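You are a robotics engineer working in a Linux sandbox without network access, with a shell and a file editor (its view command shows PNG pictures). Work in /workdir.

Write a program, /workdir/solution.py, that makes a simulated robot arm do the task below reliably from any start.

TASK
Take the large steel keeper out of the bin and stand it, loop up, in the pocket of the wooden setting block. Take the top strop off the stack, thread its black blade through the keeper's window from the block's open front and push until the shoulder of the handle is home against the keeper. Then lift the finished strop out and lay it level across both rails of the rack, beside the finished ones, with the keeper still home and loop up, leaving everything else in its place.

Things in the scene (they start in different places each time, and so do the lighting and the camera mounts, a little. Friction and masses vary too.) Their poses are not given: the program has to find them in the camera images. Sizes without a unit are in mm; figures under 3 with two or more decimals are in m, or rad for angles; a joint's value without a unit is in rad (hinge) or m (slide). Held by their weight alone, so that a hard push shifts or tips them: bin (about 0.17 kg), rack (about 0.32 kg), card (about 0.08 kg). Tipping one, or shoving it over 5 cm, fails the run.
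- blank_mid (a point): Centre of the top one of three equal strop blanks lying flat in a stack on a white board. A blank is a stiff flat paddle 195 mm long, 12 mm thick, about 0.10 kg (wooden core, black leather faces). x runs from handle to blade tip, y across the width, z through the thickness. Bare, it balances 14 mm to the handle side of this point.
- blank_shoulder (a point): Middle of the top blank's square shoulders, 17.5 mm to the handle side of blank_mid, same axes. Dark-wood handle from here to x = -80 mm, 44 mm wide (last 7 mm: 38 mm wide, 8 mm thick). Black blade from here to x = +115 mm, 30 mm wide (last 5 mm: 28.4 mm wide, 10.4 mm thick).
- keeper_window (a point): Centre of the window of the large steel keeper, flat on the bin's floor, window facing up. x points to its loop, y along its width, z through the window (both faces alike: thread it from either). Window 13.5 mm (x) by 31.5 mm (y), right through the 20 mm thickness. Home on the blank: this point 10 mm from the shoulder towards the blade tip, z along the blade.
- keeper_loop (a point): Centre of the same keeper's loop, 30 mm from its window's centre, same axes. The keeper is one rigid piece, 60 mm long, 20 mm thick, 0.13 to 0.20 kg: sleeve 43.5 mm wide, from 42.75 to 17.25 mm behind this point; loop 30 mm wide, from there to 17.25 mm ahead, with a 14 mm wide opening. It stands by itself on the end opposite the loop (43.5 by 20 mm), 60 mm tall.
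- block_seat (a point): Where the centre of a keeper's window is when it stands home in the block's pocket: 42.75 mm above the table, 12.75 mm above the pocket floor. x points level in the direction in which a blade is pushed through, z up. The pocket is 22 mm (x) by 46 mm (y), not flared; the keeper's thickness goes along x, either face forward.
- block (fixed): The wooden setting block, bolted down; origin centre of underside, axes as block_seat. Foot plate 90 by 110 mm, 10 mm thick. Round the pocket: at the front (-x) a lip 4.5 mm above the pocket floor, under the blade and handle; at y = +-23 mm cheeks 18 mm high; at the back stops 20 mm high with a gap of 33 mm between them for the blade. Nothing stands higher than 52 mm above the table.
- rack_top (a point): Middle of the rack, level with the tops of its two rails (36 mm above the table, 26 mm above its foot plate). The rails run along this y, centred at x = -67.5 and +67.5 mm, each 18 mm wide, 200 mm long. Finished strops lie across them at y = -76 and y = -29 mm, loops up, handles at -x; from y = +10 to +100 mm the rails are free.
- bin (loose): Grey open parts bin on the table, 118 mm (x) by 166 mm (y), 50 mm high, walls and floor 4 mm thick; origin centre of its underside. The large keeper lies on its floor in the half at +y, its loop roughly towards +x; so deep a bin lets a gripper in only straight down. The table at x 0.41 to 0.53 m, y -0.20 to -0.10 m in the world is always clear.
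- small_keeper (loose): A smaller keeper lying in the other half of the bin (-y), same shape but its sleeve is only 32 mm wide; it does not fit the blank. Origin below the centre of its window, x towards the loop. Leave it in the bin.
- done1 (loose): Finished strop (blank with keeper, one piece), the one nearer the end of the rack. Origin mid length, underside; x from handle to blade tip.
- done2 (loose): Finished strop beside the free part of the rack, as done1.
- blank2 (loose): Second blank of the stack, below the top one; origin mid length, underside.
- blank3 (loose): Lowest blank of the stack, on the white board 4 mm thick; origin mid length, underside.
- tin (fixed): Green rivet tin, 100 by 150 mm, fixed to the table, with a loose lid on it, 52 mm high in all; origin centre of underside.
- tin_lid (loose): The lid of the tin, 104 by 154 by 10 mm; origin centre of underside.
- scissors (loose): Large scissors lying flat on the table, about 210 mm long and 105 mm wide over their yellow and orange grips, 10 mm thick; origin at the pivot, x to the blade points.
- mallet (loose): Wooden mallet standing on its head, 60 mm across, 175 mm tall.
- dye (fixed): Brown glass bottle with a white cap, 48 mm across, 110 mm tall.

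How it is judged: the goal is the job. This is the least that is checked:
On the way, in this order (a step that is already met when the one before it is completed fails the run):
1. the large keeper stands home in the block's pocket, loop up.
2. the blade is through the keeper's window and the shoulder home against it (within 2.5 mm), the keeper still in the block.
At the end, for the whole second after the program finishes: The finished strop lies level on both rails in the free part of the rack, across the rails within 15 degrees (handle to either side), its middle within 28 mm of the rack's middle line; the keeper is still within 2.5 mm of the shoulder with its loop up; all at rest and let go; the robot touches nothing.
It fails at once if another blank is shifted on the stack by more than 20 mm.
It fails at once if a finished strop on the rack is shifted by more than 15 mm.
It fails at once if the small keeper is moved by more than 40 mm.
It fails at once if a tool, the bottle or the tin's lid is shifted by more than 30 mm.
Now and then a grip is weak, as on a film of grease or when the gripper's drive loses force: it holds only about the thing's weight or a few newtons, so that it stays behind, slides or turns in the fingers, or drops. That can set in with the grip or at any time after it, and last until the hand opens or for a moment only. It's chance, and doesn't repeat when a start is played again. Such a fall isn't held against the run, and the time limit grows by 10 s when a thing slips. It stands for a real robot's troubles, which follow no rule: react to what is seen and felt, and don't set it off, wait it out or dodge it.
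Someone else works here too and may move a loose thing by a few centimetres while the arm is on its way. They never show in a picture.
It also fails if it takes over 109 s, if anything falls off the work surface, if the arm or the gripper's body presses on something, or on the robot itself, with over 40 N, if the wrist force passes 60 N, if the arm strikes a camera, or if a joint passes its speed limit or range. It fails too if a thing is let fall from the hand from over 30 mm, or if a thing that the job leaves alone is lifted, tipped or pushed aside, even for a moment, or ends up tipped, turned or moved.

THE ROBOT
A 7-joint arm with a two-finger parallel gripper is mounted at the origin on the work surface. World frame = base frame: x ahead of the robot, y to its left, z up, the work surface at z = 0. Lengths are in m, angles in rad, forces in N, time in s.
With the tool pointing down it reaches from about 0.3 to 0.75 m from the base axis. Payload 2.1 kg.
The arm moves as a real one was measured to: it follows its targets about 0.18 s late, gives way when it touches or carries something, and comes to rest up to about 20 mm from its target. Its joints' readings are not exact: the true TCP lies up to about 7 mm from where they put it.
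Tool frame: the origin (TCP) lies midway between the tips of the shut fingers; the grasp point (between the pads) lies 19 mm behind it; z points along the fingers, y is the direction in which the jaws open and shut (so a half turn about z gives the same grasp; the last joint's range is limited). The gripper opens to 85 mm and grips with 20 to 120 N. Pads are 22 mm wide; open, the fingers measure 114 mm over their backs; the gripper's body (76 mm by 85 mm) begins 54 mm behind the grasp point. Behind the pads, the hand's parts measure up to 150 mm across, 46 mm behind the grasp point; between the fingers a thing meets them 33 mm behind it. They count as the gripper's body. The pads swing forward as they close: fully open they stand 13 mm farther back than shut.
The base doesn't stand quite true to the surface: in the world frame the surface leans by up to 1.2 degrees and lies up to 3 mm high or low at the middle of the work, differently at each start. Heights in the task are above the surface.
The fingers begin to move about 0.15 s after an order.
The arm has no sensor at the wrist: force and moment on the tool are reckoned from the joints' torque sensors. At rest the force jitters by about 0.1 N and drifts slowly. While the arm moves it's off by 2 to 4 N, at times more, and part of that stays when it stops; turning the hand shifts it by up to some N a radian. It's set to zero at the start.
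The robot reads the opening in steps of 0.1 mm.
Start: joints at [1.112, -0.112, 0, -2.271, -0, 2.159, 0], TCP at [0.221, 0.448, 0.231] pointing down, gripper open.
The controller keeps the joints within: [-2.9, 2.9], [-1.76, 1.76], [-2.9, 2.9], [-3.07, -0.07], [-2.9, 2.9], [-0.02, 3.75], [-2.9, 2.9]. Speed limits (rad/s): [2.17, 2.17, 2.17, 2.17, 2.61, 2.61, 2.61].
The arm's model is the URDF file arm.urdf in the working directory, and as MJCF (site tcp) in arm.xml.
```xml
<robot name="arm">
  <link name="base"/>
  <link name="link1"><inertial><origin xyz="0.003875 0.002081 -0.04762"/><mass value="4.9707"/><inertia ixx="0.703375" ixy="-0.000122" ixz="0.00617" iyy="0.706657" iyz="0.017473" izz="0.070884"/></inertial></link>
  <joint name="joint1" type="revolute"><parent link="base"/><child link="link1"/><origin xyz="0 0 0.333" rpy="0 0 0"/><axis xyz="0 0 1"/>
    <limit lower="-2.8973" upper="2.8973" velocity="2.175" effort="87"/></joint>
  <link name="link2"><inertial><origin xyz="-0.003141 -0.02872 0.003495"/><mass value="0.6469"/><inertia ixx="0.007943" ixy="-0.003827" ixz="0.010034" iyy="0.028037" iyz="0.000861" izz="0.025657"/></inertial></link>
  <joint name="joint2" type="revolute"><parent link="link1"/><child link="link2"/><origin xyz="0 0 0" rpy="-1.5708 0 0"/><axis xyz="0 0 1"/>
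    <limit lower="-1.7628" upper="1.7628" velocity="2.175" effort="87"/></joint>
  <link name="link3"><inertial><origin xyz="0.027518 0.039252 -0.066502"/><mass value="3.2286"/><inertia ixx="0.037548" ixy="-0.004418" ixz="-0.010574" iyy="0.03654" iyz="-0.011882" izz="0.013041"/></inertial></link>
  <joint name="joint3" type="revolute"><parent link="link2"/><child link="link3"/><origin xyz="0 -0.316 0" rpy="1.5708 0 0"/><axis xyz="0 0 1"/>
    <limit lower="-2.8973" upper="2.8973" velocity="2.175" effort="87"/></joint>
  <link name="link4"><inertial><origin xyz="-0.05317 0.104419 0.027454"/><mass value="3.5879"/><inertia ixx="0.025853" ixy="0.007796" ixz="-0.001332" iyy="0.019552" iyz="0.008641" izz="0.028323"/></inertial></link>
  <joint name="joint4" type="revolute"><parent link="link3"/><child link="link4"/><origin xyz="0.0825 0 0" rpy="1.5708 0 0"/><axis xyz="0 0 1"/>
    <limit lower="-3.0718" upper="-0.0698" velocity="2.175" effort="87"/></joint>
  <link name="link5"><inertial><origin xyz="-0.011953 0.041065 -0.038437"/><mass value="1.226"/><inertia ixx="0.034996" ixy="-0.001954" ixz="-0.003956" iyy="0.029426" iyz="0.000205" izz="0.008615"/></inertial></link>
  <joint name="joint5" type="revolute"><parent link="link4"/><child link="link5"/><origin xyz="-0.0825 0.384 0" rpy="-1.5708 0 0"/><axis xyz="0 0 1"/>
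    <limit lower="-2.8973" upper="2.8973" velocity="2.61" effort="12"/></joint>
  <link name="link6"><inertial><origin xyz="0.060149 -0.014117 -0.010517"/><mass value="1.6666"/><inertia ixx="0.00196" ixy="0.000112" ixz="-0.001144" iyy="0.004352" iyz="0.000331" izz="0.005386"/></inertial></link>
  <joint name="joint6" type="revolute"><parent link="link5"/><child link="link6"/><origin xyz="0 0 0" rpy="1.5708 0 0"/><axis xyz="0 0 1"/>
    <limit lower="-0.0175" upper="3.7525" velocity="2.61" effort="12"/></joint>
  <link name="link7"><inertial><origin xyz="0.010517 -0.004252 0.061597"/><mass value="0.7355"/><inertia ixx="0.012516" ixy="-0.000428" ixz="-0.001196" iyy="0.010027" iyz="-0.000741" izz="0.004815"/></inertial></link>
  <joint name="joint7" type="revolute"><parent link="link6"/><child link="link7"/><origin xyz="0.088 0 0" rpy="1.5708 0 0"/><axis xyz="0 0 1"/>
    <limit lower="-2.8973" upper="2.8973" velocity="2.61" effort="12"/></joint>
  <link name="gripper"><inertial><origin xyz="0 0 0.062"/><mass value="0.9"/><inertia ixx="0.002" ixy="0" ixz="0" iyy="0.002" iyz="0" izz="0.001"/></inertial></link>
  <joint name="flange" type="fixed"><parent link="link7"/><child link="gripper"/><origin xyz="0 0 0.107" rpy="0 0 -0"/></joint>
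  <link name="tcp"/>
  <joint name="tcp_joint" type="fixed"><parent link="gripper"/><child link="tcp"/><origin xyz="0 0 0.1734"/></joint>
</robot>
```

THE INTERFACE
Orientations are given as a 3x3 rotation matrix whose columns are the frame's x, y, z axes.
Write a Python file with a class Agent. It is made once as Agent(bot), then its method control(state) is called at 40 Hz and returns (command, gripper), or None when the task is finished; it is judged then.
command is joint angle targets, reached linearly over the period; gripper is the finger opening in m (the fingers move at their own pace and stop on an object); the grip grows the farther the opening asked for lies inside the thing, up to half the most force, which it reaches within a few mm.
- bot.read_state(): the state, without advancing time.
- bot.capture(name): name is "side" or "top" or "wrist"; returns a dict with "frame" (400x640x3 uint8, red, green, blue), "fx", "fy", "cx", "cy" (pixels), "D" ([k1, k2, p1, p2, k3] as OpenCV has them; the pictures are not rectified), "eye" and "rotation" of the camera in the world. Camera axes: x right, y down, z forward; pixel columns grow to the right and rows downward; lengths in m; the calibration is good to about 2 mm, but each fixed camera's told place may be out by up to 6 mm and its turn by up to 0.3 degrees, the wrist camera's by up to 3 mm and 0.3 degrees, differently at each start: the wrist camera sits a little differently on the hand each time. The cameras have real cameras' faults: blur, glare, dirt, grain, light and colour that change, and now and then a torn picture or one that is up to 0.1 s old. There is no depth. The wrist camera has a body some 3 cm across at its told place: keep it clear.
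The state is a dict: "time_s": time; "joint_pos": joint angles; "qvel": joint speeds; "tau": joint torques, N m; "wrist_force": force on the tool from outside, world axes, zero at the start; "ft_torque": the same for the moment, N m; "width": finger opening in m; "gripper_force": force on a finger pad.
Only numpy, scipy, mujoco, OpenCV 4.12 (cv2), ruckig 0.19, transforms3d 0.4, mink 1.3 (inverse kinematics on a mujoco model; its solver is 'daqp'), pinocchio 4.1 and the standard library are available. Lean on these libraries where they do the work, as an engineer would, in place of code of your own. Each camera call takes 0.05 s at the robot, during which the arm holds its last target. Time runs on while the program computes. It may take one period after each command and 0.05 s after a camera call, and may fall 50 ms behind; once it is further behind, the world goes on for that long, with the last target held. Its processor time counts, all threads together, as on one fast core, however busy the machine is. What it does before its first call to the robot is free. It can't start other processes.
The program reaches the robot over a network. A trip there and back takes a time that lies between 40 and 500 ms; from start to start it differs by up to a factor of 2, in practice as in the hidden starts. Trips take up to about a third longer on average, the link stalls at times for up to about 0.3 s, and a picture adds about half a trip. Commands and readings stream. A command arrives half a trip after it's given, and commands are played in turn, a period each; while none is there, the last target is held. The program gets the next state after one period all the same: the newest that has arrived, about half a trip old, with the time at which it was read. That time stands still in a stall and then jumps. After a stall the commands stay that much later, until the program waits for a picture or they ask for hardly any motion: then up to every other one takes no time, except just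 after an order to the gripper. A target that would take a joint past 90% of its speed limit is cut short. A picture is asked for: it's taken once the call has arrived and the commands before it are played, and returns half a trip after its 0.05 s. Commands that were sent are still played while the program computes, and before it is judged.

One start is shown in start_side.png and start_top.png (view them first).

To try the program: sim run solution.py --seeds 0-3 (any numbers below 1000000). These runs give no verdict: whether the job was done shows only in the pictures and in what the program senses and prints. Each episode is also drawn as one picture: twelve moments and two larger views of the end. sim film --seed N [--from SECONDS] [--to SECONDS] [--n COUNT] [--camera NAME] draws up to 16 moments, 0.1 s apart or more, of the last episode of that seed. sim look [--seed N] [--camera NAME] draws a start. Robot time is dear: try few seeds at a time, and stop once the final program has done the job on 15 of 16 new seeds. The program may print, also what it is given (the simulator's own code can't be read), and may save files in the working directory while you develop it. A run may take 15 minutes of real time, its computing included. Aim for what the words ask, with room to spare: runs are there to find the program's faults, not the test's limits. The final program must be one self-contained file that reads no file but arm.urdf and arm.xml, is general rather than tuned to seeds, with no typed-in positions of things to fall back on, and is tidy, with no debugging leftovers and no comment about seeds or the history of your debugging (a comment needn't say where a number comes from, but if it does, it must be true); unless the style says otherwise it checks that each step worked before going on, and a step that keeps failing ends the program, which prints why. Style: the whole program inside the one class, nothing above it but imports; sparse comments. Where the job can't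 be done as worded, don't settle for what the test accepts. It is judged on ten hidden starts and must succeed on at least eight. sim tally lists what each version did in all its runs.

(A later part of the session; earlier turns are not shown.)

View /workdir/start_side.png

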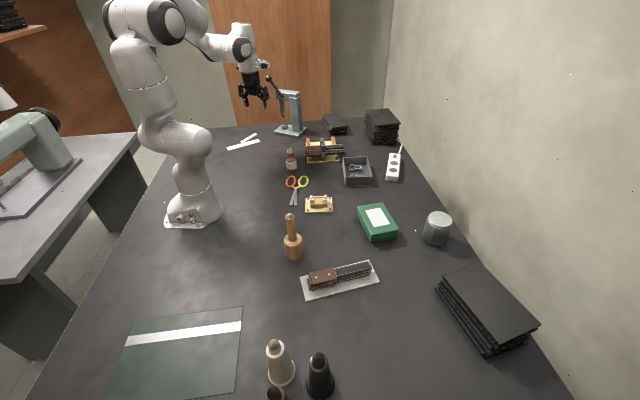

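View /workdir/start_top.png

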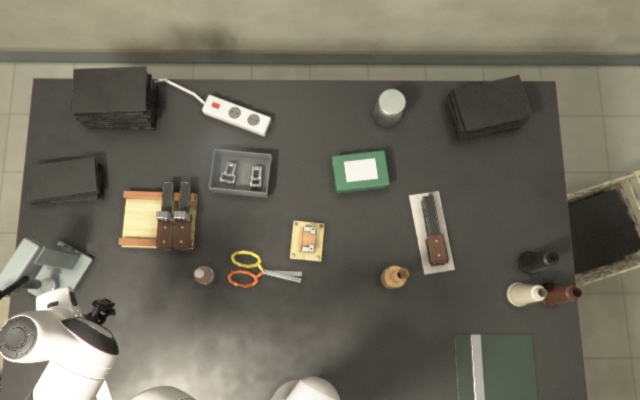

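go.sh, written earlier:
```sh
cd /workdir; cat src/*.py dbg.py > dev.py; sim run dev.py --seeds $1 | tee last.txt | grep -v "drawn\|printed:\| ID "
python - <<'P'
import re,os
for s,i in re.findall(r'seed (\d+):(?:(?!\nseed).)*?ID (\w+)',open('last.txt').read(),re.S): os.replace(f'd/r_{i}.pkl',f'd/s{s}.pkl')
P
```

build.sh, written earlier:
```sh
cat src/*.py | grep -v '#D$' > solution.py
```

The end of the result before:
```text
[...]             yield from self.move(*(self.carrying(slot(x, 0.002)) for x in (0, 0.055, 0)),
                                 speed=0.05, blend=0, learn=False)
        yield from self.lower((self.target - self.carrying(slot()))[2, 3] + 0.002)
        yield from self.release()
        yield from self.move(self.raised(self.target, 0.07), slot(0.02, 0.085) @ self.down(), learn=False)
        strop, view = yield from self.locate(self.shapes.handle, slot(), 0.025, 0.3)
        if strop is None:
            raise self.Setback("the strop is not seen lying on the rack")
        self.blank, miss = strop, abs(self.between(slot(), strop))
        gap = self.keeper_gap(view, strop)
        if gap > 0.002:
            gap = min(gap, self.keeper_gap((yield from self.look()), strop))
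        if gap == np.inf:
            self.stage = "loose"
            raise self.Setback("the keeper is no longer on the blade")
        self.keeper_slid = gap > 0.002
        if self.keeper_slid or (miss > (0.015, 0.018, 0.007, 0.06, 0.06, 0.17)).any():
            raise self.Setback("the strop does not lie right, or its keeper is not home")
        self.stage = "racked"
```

```bash
cd /workdir && : > fault.py && cat build.sh go.sh && cat src/0head.py src/1main.py src/2motion.py
```

```bash
cd /workdir && cat src/3vision.py
```

```bash
cd /workdir && head -c 29000 src/4task.py
```

```bash
cd /workdir && tail -c +29001 src/4task.py; sim tally | tail -30
```

```text
cat src/*.py | grep -v '#D$' > solution.py
cd /workdir; cat src/*.py dbg.py fault.py > dev.py; sim run dev.py --seeds $1 | tee last.txt | grep -v "drawn\|printed:\| ID "
python - <<'P'
import re,os
for s,i in re.findall(r'seed (\d+):(?:(?!\nseed).)*?ID (\w+)',open('last.txt').read(),re.S): os.replace(f'd/r_{i}.pkl',f'd/s{s}.pkl')
P
from collections import deque
from types import SimpleNamespace

import cv2
import mink
import mujoco
import numpy as np
import ruckig
from scipy.spatial.transform import Rotation


class Agent:
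    """Seats the keeper, threads a blank through it and racks the strop. Poses are 4x4 matrices."""

    PERIOD = 0.025
    FLANGE = 0.1734
    ATTEMPTS = 7
    TRAVEL_HEIGHT = 0.135
    CLEAR_SPOT = (0.46, -0.15)  # inside the part of the table that the task says is always clear
    FIRM = 48  # least pad force of a sound grip, N
    BLADE = 0.115
    SEAT_HEIGHT = 0.04275
    RACK_SLOT = (-0.012, 0.052, 0.006)  # where the shoulder goes, in the rack's frame

    # How far a fit may stray from its guess: x, y, z, then turns about them.
    RESTING = (0.005, 0.005, 0.005, 0.012, 0.012, 0.05)
    FALLEN = (0.01, 0.01, 0.02, 0.2, 0.2, 0.1)
    GRIPPED = (0.004, 0.001, 0.004, 0.003, 0.03, 0.002)

    # The arm's impedance and friction, fitted to its logged motion.
    JOINT_SPRING = np.diag([40.0, 30, 50, 25, 35, 25, 10])
    JOINT_DAMPER = np.diag([4.0, 6, 5, 5, 3, 2, 1])
    HAND_SPRING = np.diag([400.0, 400, 400, 15, 15, 15])
    HAND_DAMPER = np.diag([37.0, 37, 37, 2, 2, 2])
    FRICTION = np.array([0.77, 1.19, 0.72, 1.0, 0.85, 0.58, 0.5])
    TORQUE_OFFSET = np.array([-0.3, -1.0, -0.3, 0.4, 0.0, 0.05, -0.02])
    UNMODELLED_WEIGHT = 1.5

    class Setback(Exception):
        """A step did not work and may be tried again."""

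    def __init__(self, bot):
        cv2.setNumThreads(1)
        self.bot = bot
        self.shapes = self.build_shapes()
        self.model = mujoco.MjModel.from_xml_path("arm.xml")
        self.data = mujoco.MjData(self.model)
        self.solver = mink.Configuration(self.model)
        self.upright = self.pose(pitch=-np.pi / 2)
        self.reach_task = mink.FrameTask("tcp", "site", position_cost=3.0, orientation_cost=1.0)
        self.elbow_task = mink.PostureTask(self.model, cost=[0, 0, 0.3, 0, 0, 0, 0])
        self.elbow_task.set_target(np.zeros(7))
        self.limits = [mink.ConfigurationLimit(self.model, min_distance_from_limits=0.08)]

        self.state = bot.read_state()
        self.plan = deque([np.array(self.state["joint_pos"])] * 24, maxlen=24)
        self.target = self.forward(self.plan[-1])
        self.readings = deque([self.state] * 8, maxlen=8)
        self.history = []
        self.trim = self.TORQUE_OFFSET.copy()
        self.ticks = self.calm_after = 0
        self.opening = 0.085
        self.mount = np.eye(4)
        self.load = 0.0
        self.grasp = None
        self.stage = "unknown"
        self.block = self.bin = self.stack = self.rack = self.keeper = self.blank = self.parking = None
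        self.window_offset = 0.0
        self.keeper_slid = False
        self.steps = self.run()

    def control(self, state):
        self.state = state
        self.readings.append(state)
        self.history.append(state)
        self.ticks += 1
        command = next(self.steps, None)
        return None if command is None else (command, self.opening)

    # ---- motion ----

    def forward(self, joints):
        self.data.qpos[:] = joints
        mujoco.mj_kinematics(self.model, self.data)
        out = np.eye(4)
        out[:3, :3] = self.data.site("tcp").xmat.reshape(3, 3)
        out[:3, 3] = self.data.site("tcp").xpos
        return out

    def hand(self):
        return self.forward(np.mean([r["joint_pos"] for r in self.readings], 0))

    def force(self):
        return np.mean([r["wrist_force"] for r in self.readings], 0)

    def down(self, x=0.0, y=0.0, z=0.0, yaw=0.0, tilt=0.0):
        return self.pose(x, y, z, yaw, tilt, np.pi)

    @staticmethod
    def tip_setback(width):
        return 0.057 * (0.995 - np.sqrt(1 - (width / 0.114 - 0.1) ** 2))

    def solve(self, target, joints, rounds):
        self.solver.update(joints)
        self.reach_task.set_target(mink.SE3.from_matrix(target))
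        for _ in range(rounds):
            step = mink.solve_ik(self.solver, [self.reach_task, self.elbow_task], 1.0, "daqp",
                                 damping=1e-4, limits=self.limits)
            self.solver.integrate_inplace(step, 0.4 / max(0.4, abs(step).max()))
        return self.solver.q

    def grip_changed(self):
        return self.grasp.shaken or abs(self.state["gripper_force"] - self.grasp.force) > 2

    def guard(self):
        if np.linalg.norm(self.force()) > 32 and self.ticks > self.calm_after:
            self.calm_after = self.ticks + 60
            raise self.Setback("the hand ran into something")
        if self.grasp and self.state["width"] < self.grasp.width - 0.003:
            name = self.grasp.name
            self.forget_grasp()
            raise self.Setback(f"the {name} slipped out of the fingers")
        if self.grasp and self.state["gripper_force"] < self.FIRM:
            self.grasp.shaken = True
        if self.grasp and self.grasp.watched and self.grip_changed():
            self.grasp.watched = False
            raise self.Setback(f"the grip on the {self.grasp.name} gave way")

    def command(self, target, learn=True, dither=True):
        """Joint targets that cancel the arm's lag, sag and friction; dither frees resting joints."""
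        self.guard()
        self.target = target
        joints = self.solve(target, self.plan[-1], 2)
        speed = (joints - self.plan[-1]) / self.PERIOD
        accel = (joints - 2 * self.plan[-1] + self.plan[-2]) / self.PERIOD ** 2
        self.plan.append(joints)

        # The link's delay varies, so the reading is compared with the nearest recent target.
        errors = np.array(self.plan)[:-5] - self.state["joint_pos"]
        error = errors[np.linalg.norm(errors, axis=1).argmin()]

        flange = self.apply(self.forward(joints), (0, 0, -self.FLANGE))
        mujoco.mj_fwdPosition(self.model, self.data)
        jac, tip_jac, inertial = np.zeros((6, 7)), np.zeros((3, 7)), np.zeros(7)
        mujoco.mj_jac(self.model, self.data, jac[:3], jac[3:], flange, self.model.body("gripper").id)
        mujoco.mj_jacSite(self.model, self.data, tip_jac, None, self.model.site("tcp").id)
        mujoco.mj_mulM(self.model, self.data, inertial, accel.clip(-6, 6))
        spring = self.JOINT_SPRING + jac.T @ self.HAND_SPRING @ jac
        damper = self.JOINT_DAMPER + jac.T @ self.HAND_DAMPER @ jac

        if learn and np.ptp(errors, axis=0).max() < 0.03:
            self.trim += 1.3 * self.PERIOD * (spring @ error).clip(-0.5, 0.5)
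            self.trim = self.trim.clip(self.TORQUE_OFFSET - 2, self.TORQUE_OFFSET + 2)
        sliding = (speed / 0.03).clip(-1, 1)
        shake = 1.1 * dither * (1 if self.ticks % 8 < 4 else -1) * np.array([1, 1, -1, 1, 1, -1, 1])
        torque = (damper @ speed + inertial + self.trim + tip_jac[2] * (self.UNMODELLED_WEIGHT + self.load)
                  + self.FRICTION * (sliding + (1 - abs(sliding)) * shake))
        return joints + np.linalg.solve(spring, torque)

    def move(self, *goals, speed=0.45, blend=0.03, learn=True, bow=0.0):
        """Legs through the goals, each starting when the last has `blend` left; `bow` bends them outwards."""
        legs, start, joints, begin = [], self.target, self.plan[-1], 0.0
        for a, b in zip((start, *goals), goals):
            shift = b[:3, 3] - a[:3, 3]
            turn = Rotation.from_matrix(b[:3, :3] @ a[:3, :3].T).as_rotvec()
            before, joints = joints, self.solve(b, joints, 12)
            if np.linalg.norm(self.between(self.forward(joints), b)) > 0.02:
                raise self.Setback("a pose is out of the arm's reach")
            length = max(np.linalg.norm(shift), 0.28 * abs(joints - before).max(), 1e-5)
            wish, profile = ruckig.InputParameter(1), ruckig.Trajectory(1)
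            wish.target_position, wish.max_velocity = [length], [speed]
            wish.max_acceleration, wish.max_jerk = [1.2], [6.0]
            ruckig.Ruckig(1).calculate(wish, profile)
            legs.append((begin, profile, length, shift, turn))
            begin += next((t for t in np.arange(profile.duration / 2, profile.duration, self.PERIOD)
                           if profile.at_time(t)[0][0] > length - blend), profile.duration)
        end = max(begin + profile.duration for begin, profile, *_ in legs)
        for now in np.arange(self.PERIOD, end + self.PERIOD, self.PERIOD):
            target = start.copy()
            for begin, profile, length, shift, turn in legs:
                done = profile.at_time(np.clip(now - begin, 0, profile.duration))[0][0] / length
                target[:3, 3] += done * shift + (bow * abs(shift[1]) * np.sin(np.pi * done), 0, 0)
                target[:3, :3] = cv2.Rodrigues(done * turn)[0] @ target[:3, :3]
            yield self.command(target, learn)

    def travel(self, goal, height=TRAVEL_HEIGHT, speed=0.45):
        """Up, across and down, bowing away from the tall things that stand nearer the base."""
        route = [self.raised(p, max(0.0, height - p[2, 3])) for p in (self.target, goal)]
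        yaws = [self.heading(p) for p in route]
        if np.ptp(yaws) > 2.5:
            route.insert(1, self.down(*(route[0] + route[1])[:3, 3] / 2, np.mean(yaws)))
        bow = 0.17 if max(p[0, 3] for p in route) < 0.6 else 0.0
        yield from self.move(*route, goal, speed=speed, blend=0.015, bow=bow)

    def halt(self):
        joints, step = self.plan[-1], self.plan[-1] - self.plan[-2]
        for share in np.linspace(0.9, 0, 10):
            joints = joints + share * step
            yield self.command(self.forward(joints), learn=False)
        yield from self.rest()
        self.trim = self.TORQUE_OFFSET.copy()
        yield from self.move(self.hand(), learn=False)

    def wait(self, seconds, learn=False, dither=True):
        for _ in range(round(seconds / self.PERIOD)):
            yield self.command(self.target, learn, dither)

    def rest(self):
        """Wait, without fighting any contact, until fresh readings show the hand standing still."""
        since = self.state["time_s"]
        while self.state["time_s"] < since + 1.2:
            yield self.command(self.target, learn=False)
            first, last = (self.forward(self.readings[i]["joint_pos"])[:3, 3] for i in (0, -1))
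            if self.readings[0]["time_s"] > since + 0.28 and np.linalg.norm(last - first) < 0.0006:
                return

    def settle(self, tolerance=0.0007, point=(0, 0, 0)):
        for _ in range(70):
            yield self.command(self.target)
            hand = self.hand()
            miss = np.linalg.norm(self.apply(hand, point) - self.apply(self.target, point))
            if miss < tolerance and np.linalg.norm(self.between(hand, self.target)[3:]) < 10 * tolerance:
                return
        if miss > tolerance + 0.002:
            raise self.Setback("something keeps the hand from its goal")

    def lower(self, depth, extra=0.012, speed=0.025):
        """Go down until something bears the hand; returns how far it is held above its target."""
        start, check = self.target, depth + 0.004
        for gone in np.arange(0, check + extra, speed * self.PERIOD):
            yield self.command(self.raised(start, -gone), learn=False)
            if gone > check or (self.hand() - self.target)[2, 3] > 0.6 * speed + 0.004:
                yield from self.rest()
                lag = (self.hand() - self.target)[2, 3]
                if lag > 0.002:
                    return lag
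                check = max(check, gone + 0.003)
        raise self.Setback("nothing was felt under the hand")

    def raised(self, pose, height):
        return self.pose(z=height) @ pose

    def grip(self, name, pose, width, weight):
        self.opening = 0.0
        for _ in range(60):
            yield self.command(self.target, learn=False)
            recent = list(self.readings)[3:]
            if np.ptp([r["width"] for r in recent]) < 0.0003 and min(r["gripper_force"] for r in recent) > 10:
                break
        if abs(self.state["width"] - width) > 0.004 or self.state["gripper_force"] < self.FIRM:
            raise self.Setback(f"the fingers got no firm hold of the {name}")
        held = np.linalg.inv(self.hand()) @ pose
        if held[0, 0] > 0.5:
            # The jaws centre and square what they close on.
            held = self.pose(held[0, 3], 0, held[2, 3], 0, np.arctan2(-held[2, 0], held[0, 0]), np.pi)
        self.grasp = SimpleNamespace(name=name, held=held, width=self.state["width"], force=self.state["gripper_force"],
                                     seen=pose, shaken=False, watched=False, doubted=False)
        self.load = weight

    def carried(self):
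        return self.hand() @ self.grasp.held

    def carrying(self, pose):
        """The hand pose that puts the held part at `pose`."""
        return pose @ np.linalg.inv(self.grasp.held)

    def forget_grasp(self):
        if self.grasp:
            setattr(self, self.grasp.name, self.forward(self.state["joint_pos"]) @ self.grasp.held)
        self.grasp, self.load = None, 0.0

    def release(self, margin=0.016):
        self.forget_grasp()
        self.opening = min(0.085, max(self.opening, self.state["width"] + margin))
        for _ in range(60):
            yield self.command(self.target, learn=False, dither=False)
            if self.state["width"] > self.opening - 0.005:
                break

    def look(self):
        yield from self.wait(0.25, dither=False)
        return self.capture("wrist")

    def capture(self, name):
        shot = self.bot.capture(name)
        self.state = self.bot.read_state()
        self.readings.extend([self.state] * self.readings.maxlen)
        self.plan.extend([self.plan[-1]] * self.plan.maxlen)
        image = cv2.GaussianBlur(shot["frame"].astype(np.float32), (0, 0), 0.7)
        view = SimpleNamespace(image=image, log=np.log(image + 6), pose=self.pose(*shot["eye"]), solids=[],
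                               focal=np.array([shot["fx"], shot["fy"]]), centre=np.array([shot["cx"], shot["cy"]]),
                               distortion=shot["D"], hand=self.hand(),
                               grain=np.median(np.linalg.norm(np.diff(image[::4], axis=1), axis=2)))
        view.pose[:3, :3] = shot["rotation"]
        if name == "wrist":
            view.pose = view.hand @ self.mount @ np.linalg.inv(view.hand) @ view.pose
            y, z = self.state["width"] / 2, -self.tip_setback(self.state["width"])
            half = np.array([[(-0.013, 0.013), (y, y + 0.01), (z - 0.04, z + 0.002)],
                             [(-0.015, 0.015), (y, y + 0.033), (z - 0.06, z - 0.036)],
                             [(-0.02, 0.02), (y - 0.005, y + 0.04), (z - 0.075, z - 0.05)],
                             [(-0.036, 0.036), (0, 0.07), (-0.11, -0.077)]])
            view.solids = [(np.r_[half, half * np.array([[1], [-1], [1]])], view.hand)]
        return view
```

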